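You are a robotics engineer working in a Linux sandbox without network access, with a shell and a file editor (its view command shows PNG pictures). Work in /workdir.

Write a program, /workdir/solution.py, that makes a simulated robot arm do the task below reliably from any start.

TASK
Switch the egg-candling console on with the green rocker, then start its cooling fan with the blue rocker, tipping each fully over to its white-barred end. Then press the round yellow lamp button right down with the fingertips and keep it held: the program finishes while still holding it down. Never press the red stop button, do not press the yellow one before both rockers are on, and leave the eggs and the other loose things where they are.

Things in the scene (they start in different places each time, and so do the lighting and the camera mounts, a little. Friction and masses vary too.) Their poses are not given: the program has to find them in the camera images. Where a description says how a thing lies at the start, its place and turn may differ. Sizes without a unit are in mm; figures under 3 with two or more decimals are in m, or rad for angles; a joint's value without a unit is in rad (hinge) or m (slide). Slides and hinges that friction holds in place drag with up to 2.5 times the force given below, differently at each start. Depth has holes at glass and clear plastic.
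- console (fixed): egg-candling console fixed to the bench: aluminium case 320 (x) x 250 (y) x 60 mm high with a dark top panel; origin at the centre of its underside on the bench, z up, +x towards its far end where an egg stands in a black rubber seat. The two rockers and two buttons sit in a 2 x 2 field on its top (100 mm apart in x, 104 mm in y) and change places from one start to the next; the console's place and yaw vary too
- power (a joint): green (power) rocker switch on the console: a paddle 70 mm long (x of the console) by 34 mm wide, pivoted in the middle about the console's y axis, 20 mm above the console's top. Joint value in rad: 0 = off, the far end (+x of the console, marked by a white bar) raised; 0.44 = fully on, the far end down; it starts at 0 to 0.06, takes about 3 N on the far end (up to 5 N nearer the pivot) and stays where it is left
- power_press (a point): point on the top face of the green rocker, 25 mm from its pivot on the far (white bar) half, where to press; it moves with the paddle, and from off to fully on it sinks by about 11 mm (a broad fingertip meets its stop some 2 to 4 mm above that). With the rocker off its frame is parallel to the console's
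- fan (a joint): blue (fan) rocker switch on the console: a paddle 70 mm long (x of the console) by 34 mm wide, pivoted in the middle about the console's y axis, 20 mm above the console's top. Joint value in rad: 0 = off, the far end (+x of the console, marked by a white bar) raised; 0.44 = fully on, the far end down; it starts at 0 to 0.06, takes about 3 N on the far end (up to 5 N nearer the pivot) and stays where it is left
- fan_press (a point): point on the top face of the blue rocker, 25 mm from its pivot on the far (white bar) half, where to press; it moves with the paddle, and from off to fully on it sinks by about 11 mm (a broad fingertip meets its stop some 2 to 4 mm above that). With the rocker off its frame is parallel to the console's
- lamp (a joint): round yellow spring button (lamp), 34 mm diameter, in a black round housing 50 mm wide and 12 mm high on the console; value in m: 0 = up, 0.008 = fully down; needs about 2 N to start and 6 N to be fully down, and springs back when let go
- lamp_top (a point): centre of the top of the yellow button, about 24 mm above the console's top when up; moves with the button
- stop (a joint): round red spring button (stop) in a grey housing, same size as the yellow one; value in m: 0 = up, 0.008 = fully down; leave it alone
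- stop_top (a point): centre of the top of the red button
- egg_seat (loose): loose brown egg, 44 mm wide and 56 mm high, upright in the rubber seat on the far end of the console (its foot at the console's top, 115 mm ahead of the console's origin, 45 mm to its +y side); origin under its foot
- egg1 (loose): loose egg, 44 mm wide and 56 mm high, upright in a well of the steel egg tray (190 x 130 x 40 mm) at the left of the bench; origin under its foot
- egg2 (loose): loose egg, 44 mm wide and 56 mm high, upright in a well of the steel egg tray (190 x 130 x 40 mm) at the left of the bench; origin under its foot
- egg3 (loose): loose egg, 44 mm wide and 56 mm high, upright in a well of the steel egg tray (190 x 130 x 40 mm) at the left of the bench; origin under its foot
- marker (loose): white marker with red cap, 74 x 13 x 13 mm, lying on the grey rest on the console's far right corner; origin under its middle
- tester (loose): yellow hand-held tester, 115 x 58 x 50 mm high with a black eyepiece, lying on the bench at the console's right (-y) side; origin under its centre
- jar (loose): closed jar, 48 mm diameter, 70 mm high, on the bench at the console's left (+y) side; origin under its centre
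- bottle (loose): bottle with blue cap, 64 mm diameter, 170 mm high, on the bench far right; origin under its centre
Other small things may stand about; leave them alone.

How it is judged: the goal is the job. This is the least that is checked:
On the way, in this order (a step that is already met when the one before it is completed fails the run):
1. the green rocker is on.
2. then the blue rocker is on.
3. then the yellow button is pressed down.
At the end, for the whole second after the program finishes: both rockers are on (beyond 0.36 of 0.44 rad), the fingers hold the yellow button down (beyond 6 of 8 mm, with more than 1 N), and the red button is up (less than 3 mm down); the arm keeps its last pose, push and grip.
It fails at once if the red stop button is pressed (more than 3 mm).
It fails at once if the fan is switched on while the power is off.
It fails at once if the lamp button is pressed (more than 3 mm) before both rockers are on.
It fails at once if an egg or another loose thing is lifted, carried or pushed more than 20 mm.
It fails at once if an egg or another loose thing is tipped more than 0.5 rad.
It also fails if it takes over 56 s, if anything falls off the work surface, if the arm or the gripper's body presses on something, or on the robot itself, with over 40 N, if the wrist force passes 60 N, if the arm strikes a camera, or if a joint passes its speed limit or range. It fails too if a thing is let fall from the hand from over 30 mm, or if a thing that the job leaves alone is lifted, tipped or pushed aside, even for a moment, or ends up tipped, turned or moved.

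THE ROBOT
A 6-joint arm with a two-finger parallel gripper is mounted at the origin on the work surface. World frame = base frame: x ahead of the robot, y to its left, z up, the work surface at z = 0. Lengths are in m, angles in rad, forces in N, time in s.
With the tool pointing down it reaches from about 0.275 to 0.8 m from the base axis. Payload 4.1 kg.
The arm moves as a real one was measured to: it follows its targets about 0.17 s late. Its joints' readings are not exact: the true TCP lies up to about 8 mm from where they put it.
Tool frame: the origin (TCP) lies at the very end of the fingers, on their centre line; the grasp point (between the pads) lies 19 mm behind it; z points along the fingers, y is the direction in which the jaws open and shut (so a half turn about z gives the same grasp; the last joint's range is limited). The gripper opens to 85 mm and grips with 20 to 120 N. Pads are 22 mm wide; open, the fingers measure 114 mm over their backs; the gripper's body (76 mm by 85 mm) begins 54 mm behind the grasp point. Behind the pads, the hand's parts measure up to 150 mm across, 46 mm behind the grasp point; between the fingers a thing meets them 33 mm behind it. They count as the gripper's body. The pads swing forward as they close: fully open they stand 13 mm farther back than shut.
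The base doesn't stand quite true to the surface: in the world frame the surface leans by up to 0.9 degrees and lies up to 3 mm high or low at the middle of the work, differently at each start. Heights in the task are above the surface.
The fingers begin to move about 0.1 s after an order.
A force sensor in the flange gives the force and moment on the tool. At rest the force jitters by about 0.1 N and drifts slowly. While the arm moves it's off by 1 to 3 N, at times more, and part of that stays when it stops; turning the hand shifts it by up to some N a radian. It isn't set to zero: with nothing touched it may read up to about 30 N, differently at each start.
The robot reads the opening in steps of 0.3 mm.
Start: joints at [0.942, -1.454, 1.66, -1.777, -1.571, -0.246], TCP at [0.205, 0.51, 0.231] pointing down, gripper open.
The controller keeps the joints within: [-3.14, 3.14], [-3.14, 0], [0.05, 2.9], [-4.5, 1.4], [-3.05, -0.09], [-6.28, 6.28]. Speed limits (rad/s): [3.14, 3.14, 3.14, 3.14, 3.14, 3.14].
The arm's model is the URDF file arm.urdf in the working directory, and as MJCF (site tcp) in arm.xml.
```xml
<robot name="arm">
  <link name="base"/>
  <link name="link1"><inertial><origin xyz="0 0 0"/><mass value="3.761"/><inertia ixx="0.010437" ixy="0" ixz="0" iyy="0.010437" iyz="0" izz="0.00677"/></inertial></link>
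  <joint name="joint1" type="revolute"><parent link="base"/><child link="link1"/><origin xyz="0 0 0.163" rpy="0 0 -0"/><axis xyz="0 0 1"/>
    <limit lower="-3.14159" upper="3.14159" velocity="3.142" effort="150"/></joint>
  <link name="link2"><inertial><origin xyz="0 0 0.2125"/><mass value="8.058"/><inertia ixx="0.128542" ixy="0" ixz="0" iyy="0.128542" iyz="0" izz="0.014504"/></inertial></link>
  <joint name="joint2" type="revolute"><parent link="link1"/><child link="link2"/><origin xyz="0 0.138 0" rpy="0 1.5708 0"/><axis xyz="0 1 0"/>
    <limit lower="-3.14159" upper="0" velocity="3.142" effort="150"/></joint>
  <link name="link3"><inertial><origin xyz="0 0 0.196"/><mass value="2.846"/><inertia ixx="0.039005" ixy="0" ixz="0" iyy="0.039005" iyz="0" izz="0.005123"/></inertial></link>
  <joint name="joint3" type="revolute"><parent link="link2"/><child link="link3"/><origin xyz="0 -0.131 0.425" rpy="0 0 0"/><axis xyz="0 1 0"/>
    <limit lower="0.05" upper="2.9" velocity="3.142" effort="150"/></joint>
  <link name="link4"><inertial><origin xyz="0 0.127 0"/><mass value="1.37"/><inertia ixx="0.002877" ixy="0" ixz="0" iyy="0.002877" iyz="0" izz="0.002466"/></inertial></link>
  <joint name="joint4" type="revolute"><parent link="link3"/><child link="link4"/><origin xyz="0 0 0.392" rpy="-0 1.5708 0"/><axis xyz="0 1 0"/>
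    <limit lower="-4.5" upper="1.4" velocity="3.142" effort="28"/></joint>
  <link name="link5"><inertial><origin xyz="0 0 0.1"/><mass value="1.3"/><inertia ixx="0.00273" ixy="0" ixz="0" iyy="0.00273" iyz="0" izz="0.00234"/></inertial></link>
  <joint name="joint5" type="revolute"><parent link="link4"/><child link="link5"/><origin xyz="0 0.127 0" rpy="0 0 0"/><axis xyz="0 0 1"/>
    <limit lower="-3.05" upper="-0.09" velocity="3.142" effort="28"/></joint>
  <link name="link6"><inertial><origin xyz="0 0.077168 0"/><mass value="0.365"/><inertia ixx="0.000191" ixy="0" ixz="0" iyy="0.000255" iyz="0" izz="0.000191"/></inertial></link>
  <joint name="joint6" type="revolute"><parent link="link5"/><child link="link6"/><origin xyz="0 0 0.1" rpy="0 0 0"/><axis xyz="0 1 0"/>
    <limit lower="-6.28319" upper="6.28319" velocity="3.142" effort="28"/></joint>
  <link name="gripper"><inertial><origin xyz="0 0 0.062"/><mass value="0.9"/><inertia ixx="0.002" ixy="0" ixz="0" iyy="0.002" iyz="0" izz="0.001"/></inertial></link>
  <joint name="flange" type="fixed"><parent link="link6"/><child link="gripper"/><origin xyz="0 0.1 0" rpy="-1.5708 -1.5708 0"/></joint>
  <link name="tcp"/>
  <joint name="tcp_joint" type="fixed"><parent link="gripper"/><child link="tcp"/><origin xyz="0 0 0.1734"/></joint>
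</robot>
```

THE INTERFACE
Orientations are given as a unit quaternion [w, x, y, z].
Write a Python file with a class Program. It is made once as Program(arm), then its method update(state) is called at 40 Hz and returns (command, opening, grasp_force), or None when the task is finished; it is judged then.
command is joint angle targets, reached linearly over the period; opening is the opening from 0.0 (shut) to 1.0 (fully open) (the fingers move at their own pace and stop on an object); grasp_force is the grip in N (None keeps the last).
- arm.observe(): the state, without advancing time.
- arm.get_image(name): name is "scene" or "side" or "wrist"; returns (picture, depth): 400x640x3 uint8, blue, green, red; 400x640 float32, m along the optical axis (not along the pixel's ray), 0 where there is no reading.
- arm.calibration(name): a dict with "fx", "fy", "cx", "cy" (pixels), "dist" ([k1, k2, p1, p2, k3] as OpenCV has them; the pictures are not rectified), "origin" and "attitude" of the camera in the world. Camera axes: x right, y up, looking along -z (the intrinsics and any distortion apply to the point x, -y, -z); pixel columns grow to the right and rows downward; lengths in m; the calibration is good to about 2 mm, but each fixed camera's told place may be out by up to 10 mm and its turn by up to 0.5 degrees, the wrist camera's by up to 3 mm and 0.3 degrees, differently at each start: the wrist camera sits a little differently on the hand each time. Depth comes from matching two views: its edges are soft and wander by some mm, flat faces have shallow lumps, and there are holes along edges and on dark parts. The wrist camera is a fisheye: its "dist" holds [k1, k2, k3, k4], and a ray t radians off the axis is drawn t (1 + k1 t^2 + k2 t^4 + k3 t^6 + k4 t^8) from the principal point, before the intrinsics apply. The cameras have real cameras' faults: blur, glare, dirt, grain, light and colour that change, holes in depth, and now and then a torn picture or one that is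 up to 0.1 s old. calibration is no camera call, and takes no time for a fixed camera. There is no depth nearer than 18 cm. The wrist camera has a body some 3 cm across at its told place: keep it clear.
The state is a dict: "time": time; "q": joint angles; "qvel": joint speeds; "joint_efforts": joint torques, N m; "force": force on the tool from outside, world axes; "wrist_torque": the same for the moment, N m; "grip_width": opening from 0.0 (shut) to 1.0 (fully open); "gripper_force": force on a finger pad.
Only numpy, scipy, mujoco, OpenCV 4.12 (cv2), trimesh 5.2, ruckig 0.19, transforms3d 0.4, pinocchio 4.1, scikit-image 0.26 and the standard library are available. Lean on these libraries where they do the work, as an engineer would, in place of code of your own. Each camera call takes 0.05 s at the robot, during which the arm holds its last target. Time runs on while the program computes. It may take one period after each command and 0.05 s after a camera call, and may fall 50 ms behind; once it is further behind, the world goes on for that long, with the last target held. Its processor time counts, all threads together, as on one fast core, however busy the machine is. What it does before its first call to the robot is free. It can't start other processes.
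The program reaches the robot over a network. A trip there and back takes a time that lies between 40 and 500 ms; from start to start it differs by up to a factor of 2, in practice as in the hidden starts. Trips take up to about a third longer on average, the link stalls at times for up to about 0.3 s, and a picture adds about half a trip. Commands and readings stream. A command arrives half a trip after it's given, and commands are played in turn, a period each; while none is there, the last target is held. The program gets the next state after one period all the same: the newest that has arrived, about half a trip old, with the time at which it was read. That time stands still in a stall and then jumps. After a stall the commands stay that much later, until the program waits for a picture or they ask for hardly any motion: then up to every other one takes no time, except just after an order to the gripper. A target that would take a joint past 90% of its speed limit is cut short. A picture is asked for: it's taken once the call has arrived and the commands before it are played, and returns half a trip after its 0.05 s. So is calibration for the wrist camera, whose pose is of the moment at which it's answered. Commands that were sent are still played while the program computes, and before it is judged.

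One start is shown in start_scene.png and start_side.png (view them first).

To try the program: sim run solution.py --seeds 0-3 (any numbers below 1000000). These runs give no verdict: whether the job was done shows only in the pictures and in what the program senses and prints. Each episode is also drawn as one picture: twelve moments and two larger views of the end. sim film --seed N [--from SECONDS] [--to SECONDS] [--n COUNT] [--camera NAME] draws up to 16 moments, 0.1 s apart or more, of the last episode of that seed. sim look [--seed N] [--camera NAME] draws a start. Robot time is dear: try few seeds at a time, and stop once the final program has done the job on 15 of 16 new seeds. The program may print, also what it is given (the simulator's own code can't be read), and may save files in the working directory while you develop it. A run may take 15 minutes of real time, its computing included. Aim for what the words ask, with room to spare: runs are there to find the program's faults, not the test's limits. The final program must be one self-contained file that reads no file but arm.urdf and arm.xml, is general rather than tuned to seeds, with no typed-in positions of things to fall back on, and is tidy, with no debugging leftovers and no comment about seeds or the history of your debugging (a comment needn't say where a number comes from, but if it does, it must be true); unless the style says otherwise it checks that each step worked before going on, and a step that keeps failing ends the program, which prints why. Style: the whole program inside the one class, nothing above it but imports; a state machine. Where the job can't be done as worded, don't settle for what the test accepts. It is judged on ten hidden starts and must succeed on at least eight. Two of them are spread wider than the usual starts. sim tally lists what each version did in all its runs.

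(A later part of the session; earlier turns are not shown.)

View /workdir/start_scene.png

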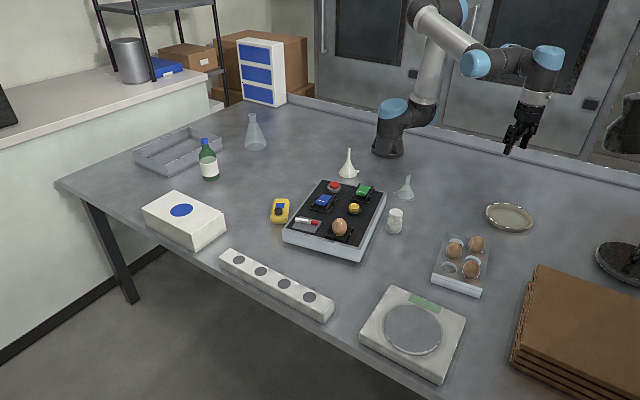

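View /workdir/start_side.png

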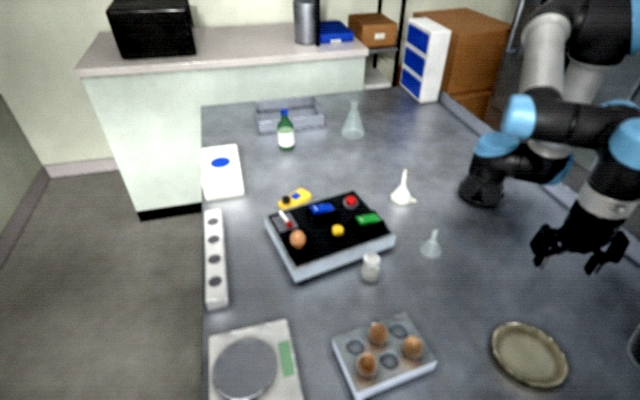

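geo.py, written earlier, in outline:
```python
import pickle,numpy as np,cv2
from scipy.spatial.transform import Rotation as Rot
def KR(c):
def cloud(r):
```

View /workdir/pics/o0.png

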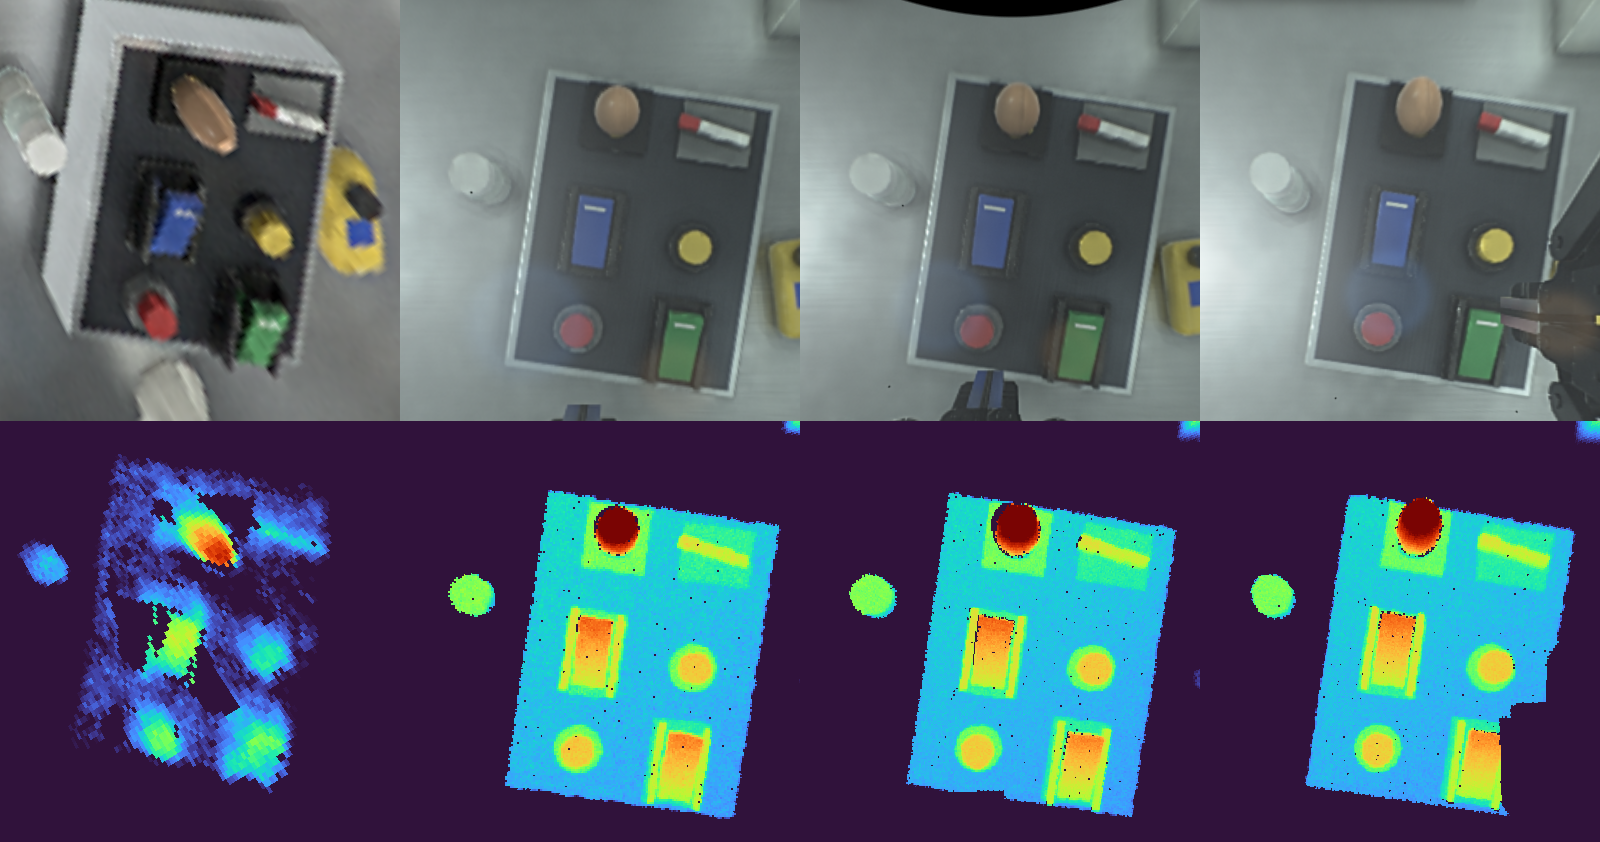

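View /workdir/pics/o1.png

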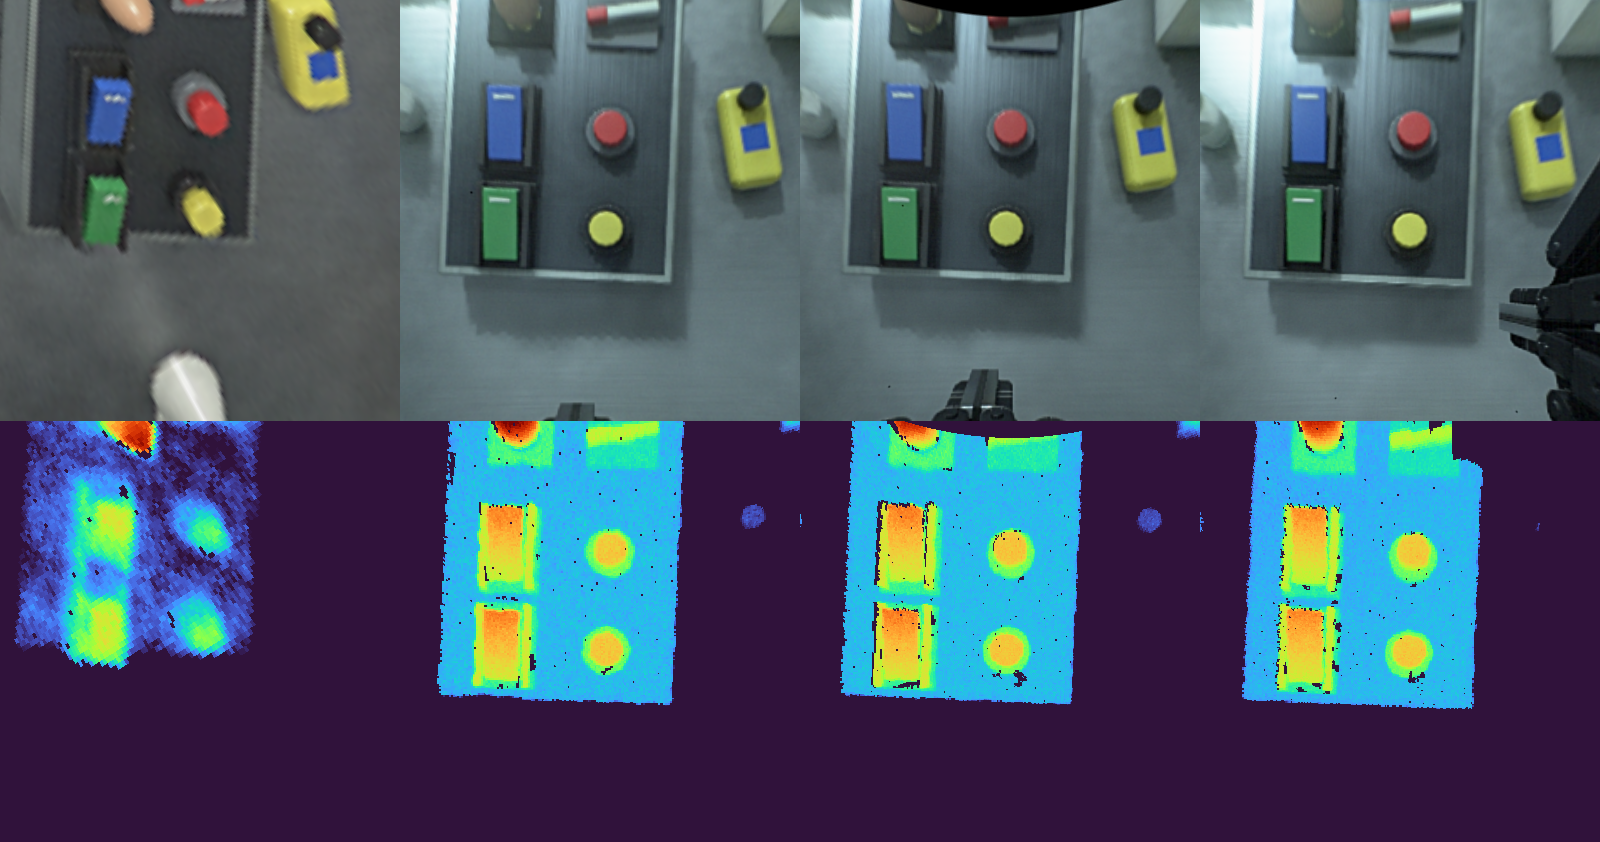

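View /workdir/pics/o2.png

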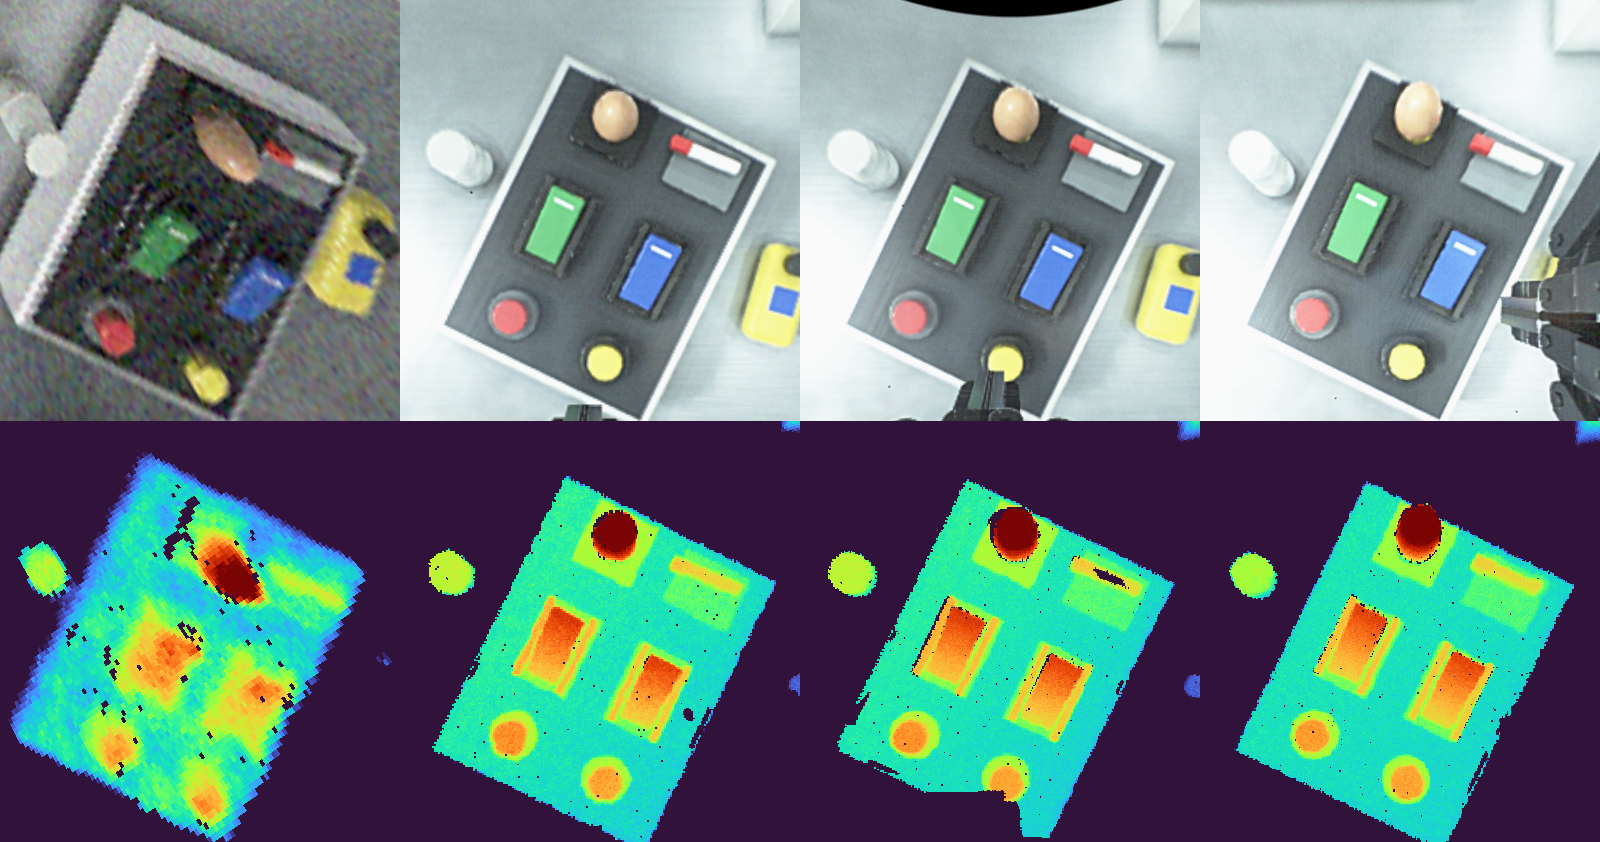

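```bash
cd /workdir; cat > m.py <<'E'
from geo import *
np.set_printoptions(precision=1,suppress=True,linewidth=200)
H=dict(g=(45,85),b=(100,125),y=(22,40),r=(170,8))
for k in range(3):
    rec,log=pickle.load(open(f'data/p{k}.pkl','rb'))
    for i in (0,1,3,4,5):
        r=rec[i];P=cloud(r);hsv=cv2.cvtColor(r['im'],cv2.COLOR_BGR2HSV);h,s,v=cv2.split(hsv)
        ok=(P[...,2]>.06)&(P[...,2]<.12)&(P[...,0]>.3)&(P[...,0]<.9)&(abs(P[...,1])<.3)
        print('seed',k,r['n']);C={}
        for n,(a,b) in H.items():
            m=((h>=a)&(h<=b) if a<b else (h>=a)|(h<=b))&(s>80)&(v>50)&ok
            N,L,st,_=cv2.connectedComponentsWithStats(m.astype('u1'))
            for j in range(1,N):
                if st[j,4]>20: 
                    print('  ',n,st[j,4],P[L==j].mean(0)*1e3,np.median(hsv[L==j],0))
                    if st[j,4]>C.get(n,(0,))[0]: C[n]=(st[j,4],P[L==j])
        if i==4:
            g=C['b'][1];c=g.mean(0);u=np.linalg.svd((g-c)[:,:2],full_matrices=False)[2][0];u*=np.sign(u[0]);w=np.array([-u[1],u[0]])
            A=(P[...,:2]-c[:2])@u*1e3;B=(P[...,:2]-c[:2])@w*1e3;Z=P[...,2]*1e3
            print(' along',np.array([np.median(Z[(abs(A-a)<1.5)&(abs(B)<10)]) for a in range(-51,52,3)]))
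            print(' across',np.array([np.median(Z[(abs(B-a)<1)&(abs(A-20)<10)]) for a in range(-40,41,2)]))
            print(' bench',np.median(Z[(Z<25)&(abs(A)<250)&(abs(B)<250)]))
E
python m.py 2>/dev/null
```

```text
seed 0 scene
   g 67 [449.1 -74.5  70.4] [ 65. 106. 134.]
   b 101 [564.5  16.8  75.5] [112. 149. 144.]
   b 73 [ 866.4 -289.2   65.4] [112. 159. 163.]
   y 53 [548.3 -84.   67.5] [ 24. 146. 175.]
   r 61 [469.   33.8  72. ] [  1. 156. 150.]
seed 0 side
   g 178 [460.4 -70.3  73.3] [ 65. 140. 155.]
   b 23 [ 878.7 -292.8   69.3] [114. 145. 255.]
   b 275 [575.6  14.9  75. ] [114. 181. 172.]
   y 78 [562.1 -87.8  70.4] [ 23.  151.  253.5]
   r 32 [689.6 -70.8  72.7] [  4.  110.5 201. ]
   r 105 [476.5  32.1  71.6] [178. 174. 177.]
seed 0 wrist
   g 314 [470.5 -81.4  91.5] [ 67.  96. 116.]
   b 64 [ 871.3 -293.6   83.9] [112.  136.  133.5]
   b 770 [567.1   7.9  89.8] [112. 105. 136.]
   y 298 [552.8 -93.4  87.5] [ 28. 118. 155.]
   r 71 [677.7 -88.3  84.6] [  0. 116. 129.]
   r 70 [468.5  14.4  88.1] [177.  88. 134.]
seed 0 wrist
   g 272 [477.3 -85.4  92.7] [ 66.   94.5 113. ]
   g 30 [448.6 -75.5  87. ] [ 61.  81. 119.]
   g 29 [424.1 -82.8  81.7] [ 61.  83. 119.]
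   b 45 [ 862.6 -294.    83.6] [112. 137. 128.]
   b 1279 [566.9   8.   89.7] [112. 110. 128.]
   y 474 [552.8 -93.6  87.6] [ 28. 119. 153.]
   r 103 [676.9 -88.6  84.4] [  1. 110. 117.]
   r 232 [468.   18.3  87.8] [176.  92. 125.]
 along [65.  65.1 66.9 72.4 72.9 73.  78.7 83.3 84.1 84.7 85.2 86.3 87.1 87.  87.9 88.5 89.3 89.9 90.5 91.4 91.9 92.6 93.5 93.8 94.8 96.2 96.2 96.9 97.2 88.9 75.  73.9 73.2 68.5 67. ]
 across [65.8 66.2 65.6 65.8 66.7 71.4 75.2 84.1 85.3 85.1 84.3 75.9 89.1 95.1 94.7 95.  94.7 94.1 94.7 95.  94.5 94.6 94.7 94.9 95.  94.3 94.3 94.6 95.  93.1 84.4 85.4 85.6 84.7 80.2 73.7 69.5 67.4 66.7
 66.1 66.4]
 bench 6.6420342138100725
seed 0 wrist
   g 948 [455.7 -78.4  87.6] [ 67.  99. 135.]
   b 1234 [567.6   7.3  89.3] [111. 103. 146.]
   y 437 [554.  -93.2  87.1] [ 28. 118. 180.]
   r 56 [460.4  20.2  87.6] [179.   85.5 145. ]
   r 88 [678.8 -89.1  83.7] [  0. 110. 148.]
seed 1 scene
   g 143 [584.6  93.6  78.9] [ 66. 125. 127.]
   b 36 [ 877.8 -294.6   68.3] [111. 173. 167.]
   b 176 [682.4  88.1  76.9] [111. 162. 160.]
   y 74 [575.1 -10.7  72.6] [ 28.  139.5 192.5]
   r 80 [673.9 -18.   70.6] [  0.  166.  183.5]
   r 32 [790.1  -4.7  64.8] [  0.5 172.  179. ]
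seed 1 side
   g 262 [571.9  88.4  76.1] [ 65. 171. 152.]
   b 337 [674.7  83.2  76.9] [111. 202. 171.]
   y 130 [567.2 -16.   72.6] [ 29.  159.  208.5]
   r 108 [664.3 -19.6  72.1] [  0. 193. 200.]
   r 43 [782.6  -4.7  67.5] [  2. 123. 183.]
seed 1 wrist
   g 790 [575.5  98.7  88.7] [ 70. 128. 131.]
   b 81 [ 874.9 -291.1   80.5] [109. 172. 168.]
   b 742 [673.9  94.5  87.8] [110. 155. 168.]
   y 352 [572.   -5.3  87.3] [ 35. 127. 188.]
   r 47 [786.1   3.4  82.1] [179. 102. 168.]
   r 280 [670.2 -10.   87.6] [177. 131. 163.]
seed 1 wrist
   g 1180 [574.9  98.   89.1] [ 70. 129. 126.]
   b 48 [ 867.5 -292.8   80.7] [109. 180. 161.]
   b 1054 [673.   93.6  88.2] [110. 152. 164.]
   y 581 [571.7  -5.8  87.5] [ 35. 129. 185.]
   r 49 [784.2   3.3  77.7] [177. 130.  69.]
   r 436 [669.7 -10.3  88.2] [178. 130. 161.]
 along [66.8 65.7 65.6 68.8 73.1 72.7 73.4 80.9 84.  84.2 85.1 85.5 85.9 86.3 87.1 87.5 88.4 89.3 89.9 90.3 90.4 91.5 91.8 93.  93.5 94.3 94.5 95.  95.  95.3 92.6  nan 82.8  nan 69.5]
 across [65.4 65.3 64.9 65.4 65.5 69.7 72.4 77.  84.1 84.6 83.8 82.1 90.5 91.6 93.  93.7 93.8 93.1 93.5 93.3 92.9 93.4 93.  93.  93.1 93.4 92.2 91.9 91.5 90.7 85.8 84.8 84.9 84.5 83.9  nan  nan  nan  nan
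  nan 67. ]
 bench 4.582009234235462
seed 1 wrist
   g 1279 [572.7  95.1  88.3] [ 70. 132. 130.]
   b 983 [670.7  90.9  87.1] [110. 152. 173.]
   y 558 [569.6  -8.6  86.8] [ 35. 131. 198.]
   r 386 [667.3 -13.1  87. ] [175.5 134.  168. ]
   r 49 [783.5  -0.1  81.6] [  1. 108. 154.]
seed 2 scene
   g 129 [566.6  43.5  91.6] [ 67. 126. 130.]
   b 118 [514.1 -50.4  87.2] [111.  153.5 161.5]
   b 23 [ 864.3 -294.9   78.1] [111. 147. 165.]
   y 55 [425.5  -2.9  87.1] [ 28. 132. 214.]
   r 55 [471.2  88.5  87.1] [174. 155. 189.]
   r 23 [641.4 -82.9  79.1] [  4. 170. 172.]
seed 2 side
   g 279 [569.5  49.2  81. ] [ 63. 140. 188.]
   b 27 [ 867.8 -294.1   69.5] [111. 148. 255.]
   b 255 [522.2 -45.7  76.2] [112. 179. 209.]
   y 175 [432.1  -6.   72.3] [ 26. 132. 237.]
   r 33 [650.5 -77.4  70. ] [  2. 131. 249.]
   r 161 [479.5  85.5  76. ] [  1. 161. 242.]
seed 2 wrist
   g 858 [573.5  44.3  94. ] [ 68. 109. 214.]
   b 75 [ 873.2 -292.3   86. ] [111. 160. 220.]
   b 928 [528.1 -47.9  92. ] [110. 152. 233.]
   y 316 [440.   -5.2  89.9] [ 30. 101. 247.]
   r 103 [655.3 -79.7  85.6] [  1. 141. 230.]
   r 272 [485.5  87.4  93.3] [178. 111. 236.]
seed 2 wrist
   g 1324 [573.7  43.   94.6] [ 68. 103. 220.]
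   b 30 [ 861.3 -293.5   85. ] [111. 157. 222.]
   b 1462 [528.  -48.6  92.5] [110. 151. 236.]
   y 409 [442.6  -7.1  90.7] [ 30. 102. 247.]
   r 152 [654.2 -80.2  86. ] [  1.  138.5 231. ]
   r 396 [485.6  86.5  93.1] [178.  98. 239.]
 along [ 69.2  69.2  71.1  76.3  76.6  78.2  84.4  86.5  86.8  87.9  88.7  89.6  90.4  90.8  91.5  92.1  92.7  93.2  94.4  95.1  95.5  96.4  96.9  97.3  98.1  99.2  99.5 100.2 100.1  90.7  78.2  77.   75.7
  70.4  69.2]
 across [69.1 68.8 69.1 69.  71.6 78.7 84.  86.8 88.5 88.5 87.9 90.4 95.4 98.2 98.  97.7 97.8 97.8 97.5 98.2 98.3 97.6 97.9 97.6 98.4 97.9 98.7 98.7 97.9 80.8 83.2 88.3 89.  87.8 78.2 76.4 70.5 69.9 70.1
 70.3 70. ]
 bench 7.677047166064183
seed 2 wrist
   g 1345 [573.6  43.5  93.2] [ 68. 100. 232.]
   b 1462 [528.2 -48.8  91.6] [107. 132. 248.]
   y 163 [443.4 -10.   88.2] [ 30.  89. 249.]
   r 445 [486.5  85.2  92.4] [  1.  90. 248.]
   r 135 [655.3 -80.4  84.7] [  1. 120. 247.]
```

```bash
cd /workdir; cat > solution.py <<'E'
import itertools
from collections import deque
from types import SimpleNamespace

import cv2
import mujoco
import numpy as np
import ruckig
from scipy.spatial.transform import Rotation


class Program:
    """Tips the green and the blue rocker, then holds the yellow button down.

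    LOCATE -> SURVEY -> INSPECT -> TARE -> PRESS -> RELEASE -> INSPECT ... -> PRESS -> HOLD -> DONE

    A state's handler runs once the moves queued before it have been played and the arm is at rest;
    it returns the next state. INSPECT measures the rockers and picks the next control from that.
    """

    PERIOD = 0.025
    TIME_LIMIT = 53.0
    MAX_LOOKS = 6
    MAX_PRESSES = 3

    # The console.
    HUES = {"green": (45, 90), "blue": (98, 128), "yellow": (20, 42), "red": (168, 189)}
    ROCKERS = ("green", "blue")
    FIELD = np.array([[-0.05, -0.052], [0.05, -0.052], [0.05, 0.052], [-0.05, 0.052]])
    CONTROL_HEIGHTS = (0.05, 0.125)
    PADDLE_SIZE = (0.070, 0.034)
    BUTTON_SIZE = (0.034, 0.034)
    PADDLE_TILT = 0.22              # either side of level
    ROCKER_ON = 0.40
    BUTTON_TRAVEL = 0.008

    # Looking: the wrist camera's place from the field's centre, in console axes. Later entries
    # are for retries, which need glare and dirt to fall somewhere else.
    SURVEY_HEIGHT = 0.32
    VIEWPOINTS = np.array([[0.0, 0.02, 0.26], [-0.04, 0.04, 0.28], [0.03, 0.06, 0.29]])

    # Pressing with the shut fingertips, their thin side along the paddle.
    GRIP_FORCE = 60.0
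    TIP_HALF_THICKNESS = 0.0075
    PRESS_ARM = 0.026               # from the pivot to the middle of the fingertips
    CLEARANCE = 0.010
    STOP_TOLERANCE = 0.006
    SLOW_ZONE = 0.004
    FAST_SPEED, FAST_LEAD = 0.015, 0.006
    SLOW_SPEED, SLOW_LEAD = 0.003, 0.001
    ROCKER_FORCE = 18.0
    BUTTON_FORCE = 12.0
    HOLD_FORCES = (9.0, 25.0)

    def __init__(self, arm):
        self.model = mujoco.MjModel.from_xml_path("arm.xml")
        self.data = mujoco.MjData(self.model)
        self.site = self.model.site("tcp").id
        self.arm = arm
        self.reading = arm.observe()
        self.command = np.array(self.reading["q"], float)
        self.queue = deque()
        self.settling = False
        self.forces = deque(maxlen=8)

        tcp, rotation = self.forward(self.command)
        self.camera_in_tool = rotation.T @ (arm.calibration("wrist")["origin"] - tcp)

        self.centre = None          # of the field of controls
        self.yaw = 0.0              # of the console
        self.press = None
        self.failed_looks = 0
        self.presses = dict.fromkeys(self.HUES, 0)
        self.state = "LOCATE"
        self.handlers = {
            "LOCATE": self.on_locate, "SURVEY": self.on_survey, "INSPECT": self.on_inspect,
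            "TARE": self.on_tare, "PRESS": self.on_press, "RELEASE": self.on_release,
            "HOLD": self.on_hold,
        }

    def update(self, state):
        if state["time"] > self.reading["time"]:
            self.forces.append(state["force"][2])
        self.reading = state
        if self.state not in ("DONE", "FAILED") and state["time"] > self.TIME_LIMIT:
            self.state = self.fail(f"out of time in state {self.state}")
        if not self.queue and self.ready():
            if self.state in ("DONE", "FAILED"):
                return None
            self.state = self.handlers[self.state]()
        if self.queue:
            self.command = self.queue.popleft()
        return self.command, 0.0, self.GRIP_FORCE

    def ready(self):
        """False from a queued move until the readings show the arm at rest at its end."""
        if self.settling and self.state != "FAILED":
            self.settling = (np.abs(self.reading["q"] - self.command).max() > 0.002
                             or np.abs(self.reading["qvel"]).max() > 0.01)
            return not self.settling
        return True

    # ------------------------------------------------------------------ states

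    def on_locate(self):
        """Finds the field of controls roughly with a fixed camera."""
        view = self.take_picture(("scene", "side")[self.failed_looks % 2])
        blobs = self.find_controls(view)
        if blobs is None:
            return self.look_again("LOCATE", "the fixed cameras do not show the console")
        self.failed_looks = 0
        self.centre = np.mean([blob.centre for blob in blobs.values()], axis=0)
        self.move_to_viewpoint(self.SURVEY_HEIGHT)
        return "SURVEY"

    def on_survey(self):
        """Finds which way the console faces: the paddles start with their far ends raised."""
        faces = self.measure_faces()
        field = faces and self.fit_field(faces, sum(faces[name].slope for name in self.ROCKERS))
        if not field:
            return self.look_again("SURVEY", "the wrist camera does not show the four controls")
        self.failed_looks = 0
        self.centre, self.yaw = field.centre, field.yaw
        self.move_to_viewpoint()
        return "INSPECT"

    def on_inspect(self):
        """Measures the controls and goes to the first one that is still to be pressed."""
        along = self.console_axes()[:, 0]
        faces = self.measure_faces()
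        field = faces and self.fit_field(faces, along[:2])
        if not field:
            return self.look_again("INSPECT", "the wrist camera does not show the four controls")
        self.failed_looks = 0
        angles = {name: self.PADDLE_TILT - np.arctan(faces[name].slope @ along[:2])
                  for name in self.ROCKERS}
        self.say(", ".join(f"{name} rocker at {angle:.2f} rad" for name, angle in angles.items()))

        name = next((name for name in self.ROCKERS if angles[name] < self.ROCKER_ON), "yellow")
        if self.presses[name] == self.MAX_PRESSES:
            return self.fail(f"the {name} control did not go fully down in {self.MAX_PRESSES} tries")
        self.presses[name] += 1
        self.press = self.plan_press(name, field.places[name], along)
        self.move_to(self.press.point + [0, 0, 2 * self.CLEARANCE])
        self.move_to(self.press.point)
        self.wait(0.3)
        return "TARE"

    def on_tare(self):
        """Zeroes the force just above the control."""
        self.press.bias = np.mean(self.forces)
        return "PRESS"

    def on_press(self):
        """Goes down until the control meets its stop.

        The target is never let far ahead of the newest reading, which bounds the overshoot
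        however late the readings come.
        """
        press = self.press
        height = self.tip_height()
        if self.push(2) > press.force:
            self.say(f"{press.name}: {self.push(2):.1f} N, "
                     f"{1000 * (height - press.stop):+.1f} mm from the expected stop")
            if press.name in self.ROCKERS:
                return "RELEASE"
            self.wait(0.5)
            return "HOLD"
        if height < press.stop - self.STOP_TOLERANCE:
            self.say(f"{press.name}: felt no stop")
            return "RELEASE"
        if press.point[2] > press.stop + self.SLOW_ZONE:
            speed, lead = self.FAST_SPEED, self.FAST_LEAD
        else:
            speed, lead = self.SLOW_SPEED, self.SLOW_LEAD
        if press.point[2] > height - lead:
            self.shift_press(-speed * self.PERIOD)
        return "PRESS"

    def on_release(self):
        """Lifts straight off the control and goes back to look at it."""
        self.lift()
        self.move_to_viewpoint()
        return "INSPECT"

    def on_hold(self):
        """Finishes once the button is at its stop under a firm, safe push."""
        push, (least, most) = self.push(self.forces.maxlen), self.HOLD_FORCES
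        if push < least:
            return "PRESS"
        if push > most:
            self.shift_press(0.0002)
            self.wait(1.0)
            return "HOLD"
        if self.tip_height() > self.press.stop + self.STOP_TOLERANCE:
            self.say("yellow: stopped short of fully down")
            return "RELEASE"
        self.say(f"holding the yellow button down with {push:.1f} N")
        return "DONE"

    def look_again(self, state, reason):
        self.failed_looks += 1
        if self.failed_looks == self.MAX_LOOKS:
            return self.fail(reason)
        self.say(f"{reason}; looking again")
        if state != "LOCATE":
            self.move_to_viewpoint(self.SURVEY_HEIGHT if state == "SURVEY" else None)
        return state

    def fail(self, reason):
        self.say(f"FAILED: {reason}")
        if self.state in ("PRESS", "HOLD"):
            self.lift()
        return "FAILED"

    def say(self, text):
        print(f"{self.reading['time']:5.1f} s  {text}")

    # ---------------------------------------------------------------- pressing

    def plan_press(self, name, top, along):
        """The point to start from, the height at which the stop is due, and the force to use."""
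        if name in self.ROCKERS:
            slope = np.tan(self.PADDLE_TILT)
            point = top + self.PRESS_ARM * along
            point[2] += slope * (self.PRESS_ARM + self.TIP_HALF_THICKNESS) + self.CLEARANCE
            stop = top[2] - slope * (self.PRESS_ARM - self.TIP_HALF_THICKNESS)
            force = self.ROCKER_FORCE
        else:
            point = top + [0, 0, self.CLEARANCE]
            stop = top[2] - self.BUTTON_TRAVEL
            force = self.BUTTON_FORCE
        return SimpleNamespace(name=name, point=point, stop=stop, force=force, bias=0.0)

    def shift_press(self, rise):
        self.press.point[2] += rise
        self.command = self.inverse(self.press.point, self.command)

    def push(self, samples):
        """The downward push of the fingers, averaged over the newest readings."""
        return np.mean(list(self.forces)[-samples:]) - self.press.bias

    def tip_height(self):
        return self.forward(self.reading["q"])[0][2]

    # ------------------------------------------------------------------ motion

    def console_axes(self):
        return Rotation.from_euler("z", self.yaw).as_matrix()

    def tool_rotation(self):
        """Fingers down, the jaws along the console's x axis, the camera on its left side."""
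        return self.console_axes() @ np.array([[0.0, 1, 0], [1, 0, 0], [0, 0, -1]])

    def forward(self, q):
        self.data.qpos[:] = q
        mujoco.mj_kinematics(self.model, self.data)
        return self.data.site_xpos[self.site].copy(), self.data.site_xmat[self.site].reshape(3, 3).copy()

    def inverse(self, point, q):
        goal, jacobian = self.tool_rotation(), np.zeros((6, 6))
        for _ in range(60):
            position, rotation = self.forward(q)
            error = np.r_[point - position, Rotation.from_matrix(goal @ rotation.T).as_rotvec()]
            if np.abs(error).max() < 1e-6:
                break
            mujoco.mj_comPos(self.model, self.data)
            mujoco.mj_jacSite(self.model, self.data, jacobian[:3], jacobian[3:], self.site)
            step = np.linalg.lstsq(jacobian, error, rcond=1e-3)[0]
            q = np.clip(q + step / max(1.0, np.abs(step).max() / 0.3), *self.model.jnt_range.T)
        return q

    def move_to(self, point):
        """Queues a smooth move of the fingertips to a point."""
        start = self.queue[-1] if self.queue else self.command
        move = ruckig.InputParameter(6)
        move.current_position = start.tolist()
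        move.target_position = self.inverse(point, start).tolist()
        move.max_velocity, move.max_acceleration, move.max_jerk = [1.2] * 6, [2.5] * 6, [12.0] * 6
        move.synchronization = ruckig.Synchronization.Phase
        path = ruckig.Trajectory(6)
        ruckig.Ruckig(6).calculate(move, path)
        for tick in range(1, int(path.duration / self.PERIOD) + 2):
            self.queue.append(np.array(path.at_time(min(tick * self.PERIOD, path.duration))[0]))
        self.settling = True

    def move_to_viewpoint(self, height=None):
        offset = self.VIEWPOINTS[self.failed_looks % len(self.VIEWPOINTS)].copy()
        offset[2] = height or offset[2]
        camera = self.centre + self.console_axes() @ offset
        self.move_to(camera - self.tool_rotation() @ self.camera_in_tool)
        self.wait(0.2)

    def lift(self):
        self.move_to(self.press.point + [0, 0, 0.035])

    def wait(self, seconds):
        last = self.queue[-1] if self.queue else self.command
        self.queue.extend([last] * round(seconds / self.PERIOD))

    # ------------------------------------------------------------------ vision

    def take_picture(self, camera):
        picture, depth = self.arm.get_image(camera)
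        told = self.arm.calibration(camera)
        attitude = Rotation.from_quat(np.roll(told["attitude"], -1)).as_matrix()
        return SimpleNamespace(
            picture=cv2.GaussianBlur(picture, (0, 0), 0.8), depth=depth,
            matrix=np.array([[told["fx"], 0, told["cx"]], [0, told["fy"], told["cy"]], [0, 0, 1]]),
            dist=np.asarray(told["dist"], float), fisheye=camera == "wrist",
            origin=np.asarray(told["origin"]), rotation=attitude @ np.diag([1.0, -1, -1]))

    @staticmethod
    def rays(view, mask):
        """World directions of the masked pixels, of unit length along the optical axis."""
        pixels = np.argwhere(mask)[:, None, ::-1].astype(float, order="C")
        undistort = cv2.fisheye.undistortPoints if view.fisheye else cv2.undistortPoints
        flat = undistort(pixels, view.matrix, view.dist)[:, 0]
        return np.c_[flat, np.ones(len(flat))] @ view.rotation.T

    def points(self, view, mask):
        mask = mask & (view.depth > 0)
        if not mask.any():
            return np.empty((0, 3))
        return view.origin + self.rays(view, mask) * view.depth[mask][:, None]

    def find_blobs(self, view):
        """For each colour, the largest patches of it that lie at the height of the controls."""
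        hue, saturation, value = cv2.split(cv2.cvtColor(view.picture, cv2.COLOR_BGR2HSV))
        coloured = (saturation > 55) & (np.ptp(view.picture, axis=2) > 22) & (view.depth > 0)
        heights = np.zeros(hue.shape)
        heights[coloured] = self.points(view, coloured)[:, 2]
        low, high = self.CONTROL_HEIGHTS
        coloured &= (heights > low) & (heights < high)
        blobs = {}
        for name, (first, last) in self.HUES.items():
            mask = coloured & ((hue.astype(int) - first) % 180 <= last - first)
            mask = cv2.morphologyEx(mask.astype(np.uint8), cv2.MORPH_CLOSE, np.ones((3, 3), np.uint8))
            _, labels, stats, _ = cv2.connectedComponentsWithStats(mask)
            areas = stats[1:, cv2.CC_STAT_AREA]
            masks = [labels == index + 1 for index in np.argsort(-areas)[:6] if areas[index] >= 15]
            blobs[name] = [SimpleNamespace(mask=mask, centre=np.median(self.points(view, mask & coloured), axis=0))
                           for mask in masks]
        return blobs

    def find_controls(self, view):
        """The four patches, one of each colour, that are spaced like the field; else None."""
        def spacings(places):
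            return np.sort([np.linalg.norm(a - b) for a, b in itertools.combinations(places, 2)])

        def misfit(choice):
            return np.abs(spacings([blob.centre for blob in choice]) - wanted).max()

        wanted = spacings(self.FIELD)
        best = min(itertools.product(*self.find_blobs(view).values()), key=misfit, default=None)
        if best is None or misfit(best) > 0.022:
            return None
        return dict(zip(self.HUES, best))

    def measure_faces(self):
        """The top face of each control, from a wrist picture; None if they are not all there."""
        view = self.take_picture("wrist")
        blobs = self.find_controls(view)
        return blobs and {name: self.measure_face(view, name, blob) for name, blob in blobs.items()}

    def measure_face(self, view, name, blob):
        """Fits a plane to the inside of a patch and lays the patch's outline on that plane."""
        mask = np.zeros(blob.mask.shape, np.uint8)
        cv2.fillConvexPoly(mask, cv2.convexHull(cv2.findNonZero(blob.mask.astype(np.uint8))), 1)
        inside = self.points(view, cv2.erode(mask, np.ones((7, 7), np.uint8)) > 0) - blob.centre
        if len(inside) < 30:
            return SimpleNamespace(centre=blob.centre, slope=np.zeros(2), whole=False)
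        design, keep = np.c_[inside[:, :2], np.ones(len(inside))], np.ones(len(inside), bool)
        for _ in range(3):
            plane = np.linalg.lstsq(design[keep], inside[keep, 2], rcond=None)[0]
            errors = np.abs(design @ plane - inside[:, 2])
            keep = errors <= 3 * np.median(errors)

        normal = np.r_[-plane[:2], 1.0]
        rays, eye = self.rays(view, mask), view.origin - blob.centre
        outline = eye + rays * ((plane[2] - eye @ normal) / (rays @ normal))[:, None]
        middle, size, _ = cv2.minAreaRect(outline[:, :2].astype(np.float32))
        wanted = self.PADDLE_SIZE if name in self.ROCKERS else self.BUTTON_SIZE
        return SimpleNamespace(centre=blob.centre + np.r_[middle, plane @ np.r_[middle, 1.0]], slope=plane[:2],
                               whole=np.abs(np.sort(size)[::-1] - wanted).max() < 0.008)

    def fit_field(self, faces, forward):
        """Fits the 2 x 2 field, its x axis near `forward`, to the faces; None if they don't fit."""
        whole = [name for name, face in faces.items() if face.whole]
        if len(whole) < 3 or not set(self.ROCKERS) <= set(whole):
            return None
        seen = {name: complex(*face.centre[:2]) for name, face in faces.items()}
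        middle, heading = np.mean(list(seen.values())), np.exp(1j * np.arctan2(forward[1], forward[0]))
        corners = self.FIELD @ [1, 1j]
        slots = {name: corners[np.argmin(np.abs(middle + heading * corners - place))]
                 for name, place in seen.items()}
        if len(set(slots.values())) < len(slots):
            return None
        model, found = np.array([[slots[name], seen[name]] for name in whole]).T
        yaw = np.angle(np.vdot(model - model.mean(), found - found.mean()))
        turn = np.exp(1j * yaw)
        middle = found.mean() - turn * model.mean()
        if np.abs(middle + turn * model - found).max() > 0.004:
            return None
        places = {}
        for name, face in faces.items():
            place = middle + turn * slots[name]
            place = np.array([place.real, place.imag])
            places[name] = np.r_[place, face.centre[2] + face.slope @ (place - face.centre[:2])]
        return SimpleNamespace(centre=np.mean(list(places.values()), axis=0), yaw=yaw, places=places)
E
cat > devtail.py <<'E'

import pickle, os
Base = Program
class Program(Base):
    def __init__(s, arm):
        s.log=[]; s.pics=[]; super().__init__(arm)
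    def take_picture(s,c):
        gi=s.arm.get_image
        class A:
            def get_image(_,n):
                _.r=gi(n); return _.r
            def calibration(_,n):
                _.c=arm.calibration(n); return _.c
        arm=s.arm; a=s.arm=A(); v=super().take_picture(c); s.arm=arm
        s.pics.append(dict(n=c,im=a.r[0],de=a.r[1],c=a.c,state=s.state)); return v
    def update(s,st):
        r=super().update(st)
        p=s.press
        s.log.append((st,s.state,s.forward(st['q'])[0],s.forward(s.command)[0],p and (p.name,p.stop,p.bias)))
        if r is None: pickle.dump((s.pics,s.log),open('data/r%02d.pkl'%len(os.listdir('data')),'wb'))
        return r
E
cat > off.py <<'E'
import pickle,sys,glob,time,numpy as np
from solution import Program
np.set_printoptions(precision=3,suppress=True,linewidth=200)
class A:
    def observe(s): return dict(q=np.array([0.942,-1.454,1.66,-1.777,-1.571,-0.246]),time=0)
    def calibration(s,n): return s.r['c'] if hasattr(s,'r') else dict(origin=np.zeros(3))
    def get_image(s,n): return s.r['im'],s.r['de']
a=A();p=Program(a)
for f in sys.argv[1:]:
    for i,r in enumerate(pickle.load(open(f,'rb'))[0]):
        a.r=r;t=time.time()
        if r['n']!='wrist':
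            b=p.find_controls(p.take_picture(r['n'])); print(f,i,r['n'],b and (np.mean([x.centre for x in b.values()],0),[int(x.mask.sum()) for x in b.values()]),round(time.time()-t,2))
        else:
            F=p.measure_faces(); fl=F and p.fit_field(F,np.array([1,0.]))
            print(f,i,'wrist',F and [int(x.whole) for x in F.values()],fl and (fl.centre,round(float(fl.yaw),3),np.array([np.linalg.norm(fl.places[n]-F[n].centre)*1e3 for n in F]).round(1),np.array([.22-np.arctan(F[n].slope@[np.cos(fl.yaw),np.sin(fl.yaw)]) for n in F])),round(time.time()-t,2))
E
python off.py data/p*.pkl
```

```text
data/p0.pkl 0 scene (array([ 0.51 , -0.026,  0.072]), [82, 114, 77, 64]) 0.03
data/p0.pkl 1 side (array([ 0.519, -0.028,  0.07 ]), [216, 334, 151, 157]) 0.03
data/p0.pkl 2 wrist None None 0.02
data/p0.pkl 3 wrist [1, 1, 1, 1] (array([ 0.512, -0.036,  0.089]), -0.146, array([0.9, 1.2, 0.5, 1.6]), array([ 0.008, -0.008,  0.193,  0.175])) 0.03
data/p0.pkl 4 wrist [1, 1, 1, 1] (array([ 0.511, -0.035,  0.089]), -0.145, array([1.2, 1.2, 0.9, 1.3]), array([ 0.007, -0.001,  0.197,  0.197])) 0.03
data/p0.pkl 5 wrist None None 0.02
data/p0.pkl 6 scene (array([ 0.513, -0.026,  0.073]), [74, 117, 70, 62]) 0.03
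data/p1.pkl 0 scene (array([0.632, 0.038, 0.075]), [156, 200, 85, 99]) 0.03
data/p1.pkl 1 side (array([0.621, 0.035, 0.072]), [338, 400, 172, 163]) 0.03
data/p1.pkl 2 wrist None None 0.02
data/p1.pkl 3 wrist None None 0.03
data/p1.pkl 4 wrist None None 0.03
data/p1.pkl 5 wrist None None 0.03
data/p1.pkl 6 scene (array([0.631, 0.038, 0.074]), [155, 204, 86, 99]) 0.03
data/p2.pkl 0 scene (array([0.497, 0.021, 0.088]), [155, 142, 70, 74]) 0.03
data/p2.pkl 1 side (array([0.503, 0.024, 0.076]), [344, 294, 204, 197]) 0.03
data/p2.pkl 2 wrist None None 0.02
data/p2.pkl 3 wrist [1, 1, 1, 1] (array([0.507, 0.02 , 0.094]), -0.455, array([1.2, 1.4, 1.6, 1.3]), array([0.01 , 0.001, 0.202, 0.205])) 0.03
data/p2.pkl 4 wrist [1, 1, 1, 1] (array([0.507, 0.019, 0.094]), -0.455, array([1.3, 1.7, 1.7, 1.5]), array([ 0.011, -0.004,  0.211,  0.227])) 0.03
data/p2.pkl 5 wrist [1, 1, 1, 1] (array([0.507, 0.018, 0.093]), -0.456, array([0.7, 1.4, 0.9, 1.9]), array([ 0.009, -0.001,  0.226,  0.188])) 0.03
data/p2.pkl 6 scene (array([0.498, 0.021, 0.089]), [151, 147, 75, 75]) 0.03
```

```bash
cd /workdir; python - <<'E'
s=open('solution.py').read()
a=s.index('    def find_blobs'); b=s.index('    def find_controls')
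s=s[:a]+'''    def find_blobs(self, view):
        """For each colour, the largest patches of it that lie at the height of the controls."""
        hue, saturation, _ = cv2.split(cv2.cvtColor(view.picture, cv2.COLOR_BGR2HSV))
        chroma = np.ptp(view.picture, axis=2)
        coloured = (saturation > 45) & (chroma > 18) & (view.depth > 0)
        heights = np.zeros(hue.shape)
        heights[coloured] = self.points(view, coloured)[:, 2]
        low, high = self.CONTROL_HEIGHTS
        coloured &= (heights > low) & (heights < high)
        blobs = {name: [] for name in self.HUES}
        for name, (first, last) in self.HUES.items():
            for patch in self.patches(coloured & ((hue.astype(int) - first) % 180 <= last - first))[:8]:
                # Blur and flare tint the surroundings too: the edge is where the colour has halved.
                strong = coloured & patch & (chroma > 0.5 * np.percentile(chroma[patch], 90))
                for mask in self.patches(strong)[:1]:
                    centre = np.median(self.points(view, mask & strong), axis=0)
                    blobs[name].append(SimpleNamespace(mask=mask, centre=centre))
        return blobs

    @staticmethod
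    def patches(mask):
        """The connected parts of a mask, without specks, the largest first."""
        closed = cv2.morphologyEx(mask.astype(np.uint8), cv2.MORPH_CLOSE, np.ones((3, 3), np.uint8))
        _, labels, stats, _ = cv2.connectedComponentsWithStats(closed)
        areas = stats[1:, cv2.CC_STAT_AREA]
        return [labels == index + 1 for index in np.argsort(-areas) if areas[index] >= 15]

'''+s[b:]
s=s.replace('''        picture, depth = self.arm.get_image(camera)
''','''        """A picture, smoothed and white-balanced on the mostly grey scene, with its calibration."""
        picture, depth = self.arm.get_image(camera)
        picture = cv2.GaussianBlur(picture.astype(np.float32), (0, 0), 0.8)
        sample = picture[80:240:4, 120:520:4].reshape(-1, 3) + 1
        tint = np.median(sample / sample.mean(axis=1, keepdims=True), axis=0)
''').replace('picture=cv2.GaussianBlur(picture, (0, 0), 0.8), depth','picture=np.clip(picture / tint, 0, 255).astype(np.uint8), depth')
open('solution.py','w').write(s)
E
python off.py data/p*.pkl
```

```text
data/p0.pkl 0 scene (array([ 0.508, -0.026,  0.073]), [70, 93, 47, 49]) 0.04
data/p0.pkl 1 side (array([ 0.519, -0.027,  0.074]), [142, 183, 111, 80]) 0.03
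data/p0.pkl 2 wrist None None 0.02
data/p0.pkl 3 wrist [1, 1, 1, 1] (array([ 0.511, -0.035,  0.089]), -0.147, array([1. , 1.1, 1. , 1. ]), array([ 0.008, -0.009,  0.194,  0.173])) 0.04
data/p0.pkl 4 wrist [1, 1, 1, 1] (array([ 0.511, -0.035,  0.089]), -0.149, array([1. , 1.1, 0.4, 0.7]), array([ 0.008, -0.001,  0.204,  0.192])) 0.04
data/p0.pkl 5 wrist [1, 1, 1, 1] (array([ 0.513, -0.036,  0.088]), -0.149, array([1.1, 1.6, 1.1, 1.1]), array([ 0.007, -0.003,  0.232,  0.199])) 0.04
data/p0.pkl 6 scene (array([ 0.512, -0.025,  0.074]), [71, 95, 50, 51]) 0.03
data/p1.pkl 0 scene (array([0.632, 0.038, 0.076]), [139, 161, 71, 73]) 0.03
data/p1.pkl 1 side (array([0.621, 0.038, 0.077]), [222, 240, 106, 89]) 0.04
data/p1.pkl 2 wrist None None 0.02
data/p1.pkl 3 wrist [1, 1, 1, 1] (array([0.623, 0.044, 0.089]), -0.043, array([0.6, 0.8, 0.5, 0.2]), array([0.05 , 0.025, 0.216, 0.28 ])) 0.04
data/p1.pkl 4 wrist [1, 1, 1, 1] (array([0.623, 0.044, 0.089]), -0.041, array([0.2, 0.5, 0.7, 0.4]), array([0.05 , 0.026, 0.221, 0.231])) 0.04
data/p1.pkl 5 wrist [1, 1, 1, 1] (array([0.621, 0.041, 0.089]), -0.04, array([0.2, 0.6, 0.7, 0.1]), array([0.057, 0.033, 0.243, 0.258])) 0.04
data/p1.pkl 6 scene (array([0.632, 0.038, 0.075]), [137, 161, 69, 78]) 0.03
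data/p2.pkl 0 scene (array([0.496, 0.021, 0.09 ]), [127, 113, 50, 50]) 0.05
data/p2.pkl 1 side (array([0.503, 0.026, 0.079]), [206, 184, 150, 121]) 0.04
data/p2.pkl 2 wrist None None 0.02
data/p2.pkl 3 wrist [1, 1, 1, 1] (array([0.507, 0.02 , 0.094]), -0.455, array([0.7, 0.9, 0.9, 0.7]), array([0.01 , 0.003, 0.176, 0.205])) 0.04
data/p2.pkl 4 wrist [1, 1, 1, 1] (array([0.507, 0.019, 0.094]), -0.455, array([1.1, 1. , 1.3, 0.8]), array([ 0.012, -0.003,  0.205,  0.224])) 0.04
data/p2.pkl 5 wrist [1, 1, 1, 1] (array([0.507, 0.019, 0.093]), -0.458, array([0.9, 1. , 1.4, 1.5]), array([ 0.008, -0.002,  0.225,  0.187])) 0.04
data/p2.pkl 6 scene (array([0.498, 0.021, 0.09 ]), [129, 110, 54, 56]) 0.05
```

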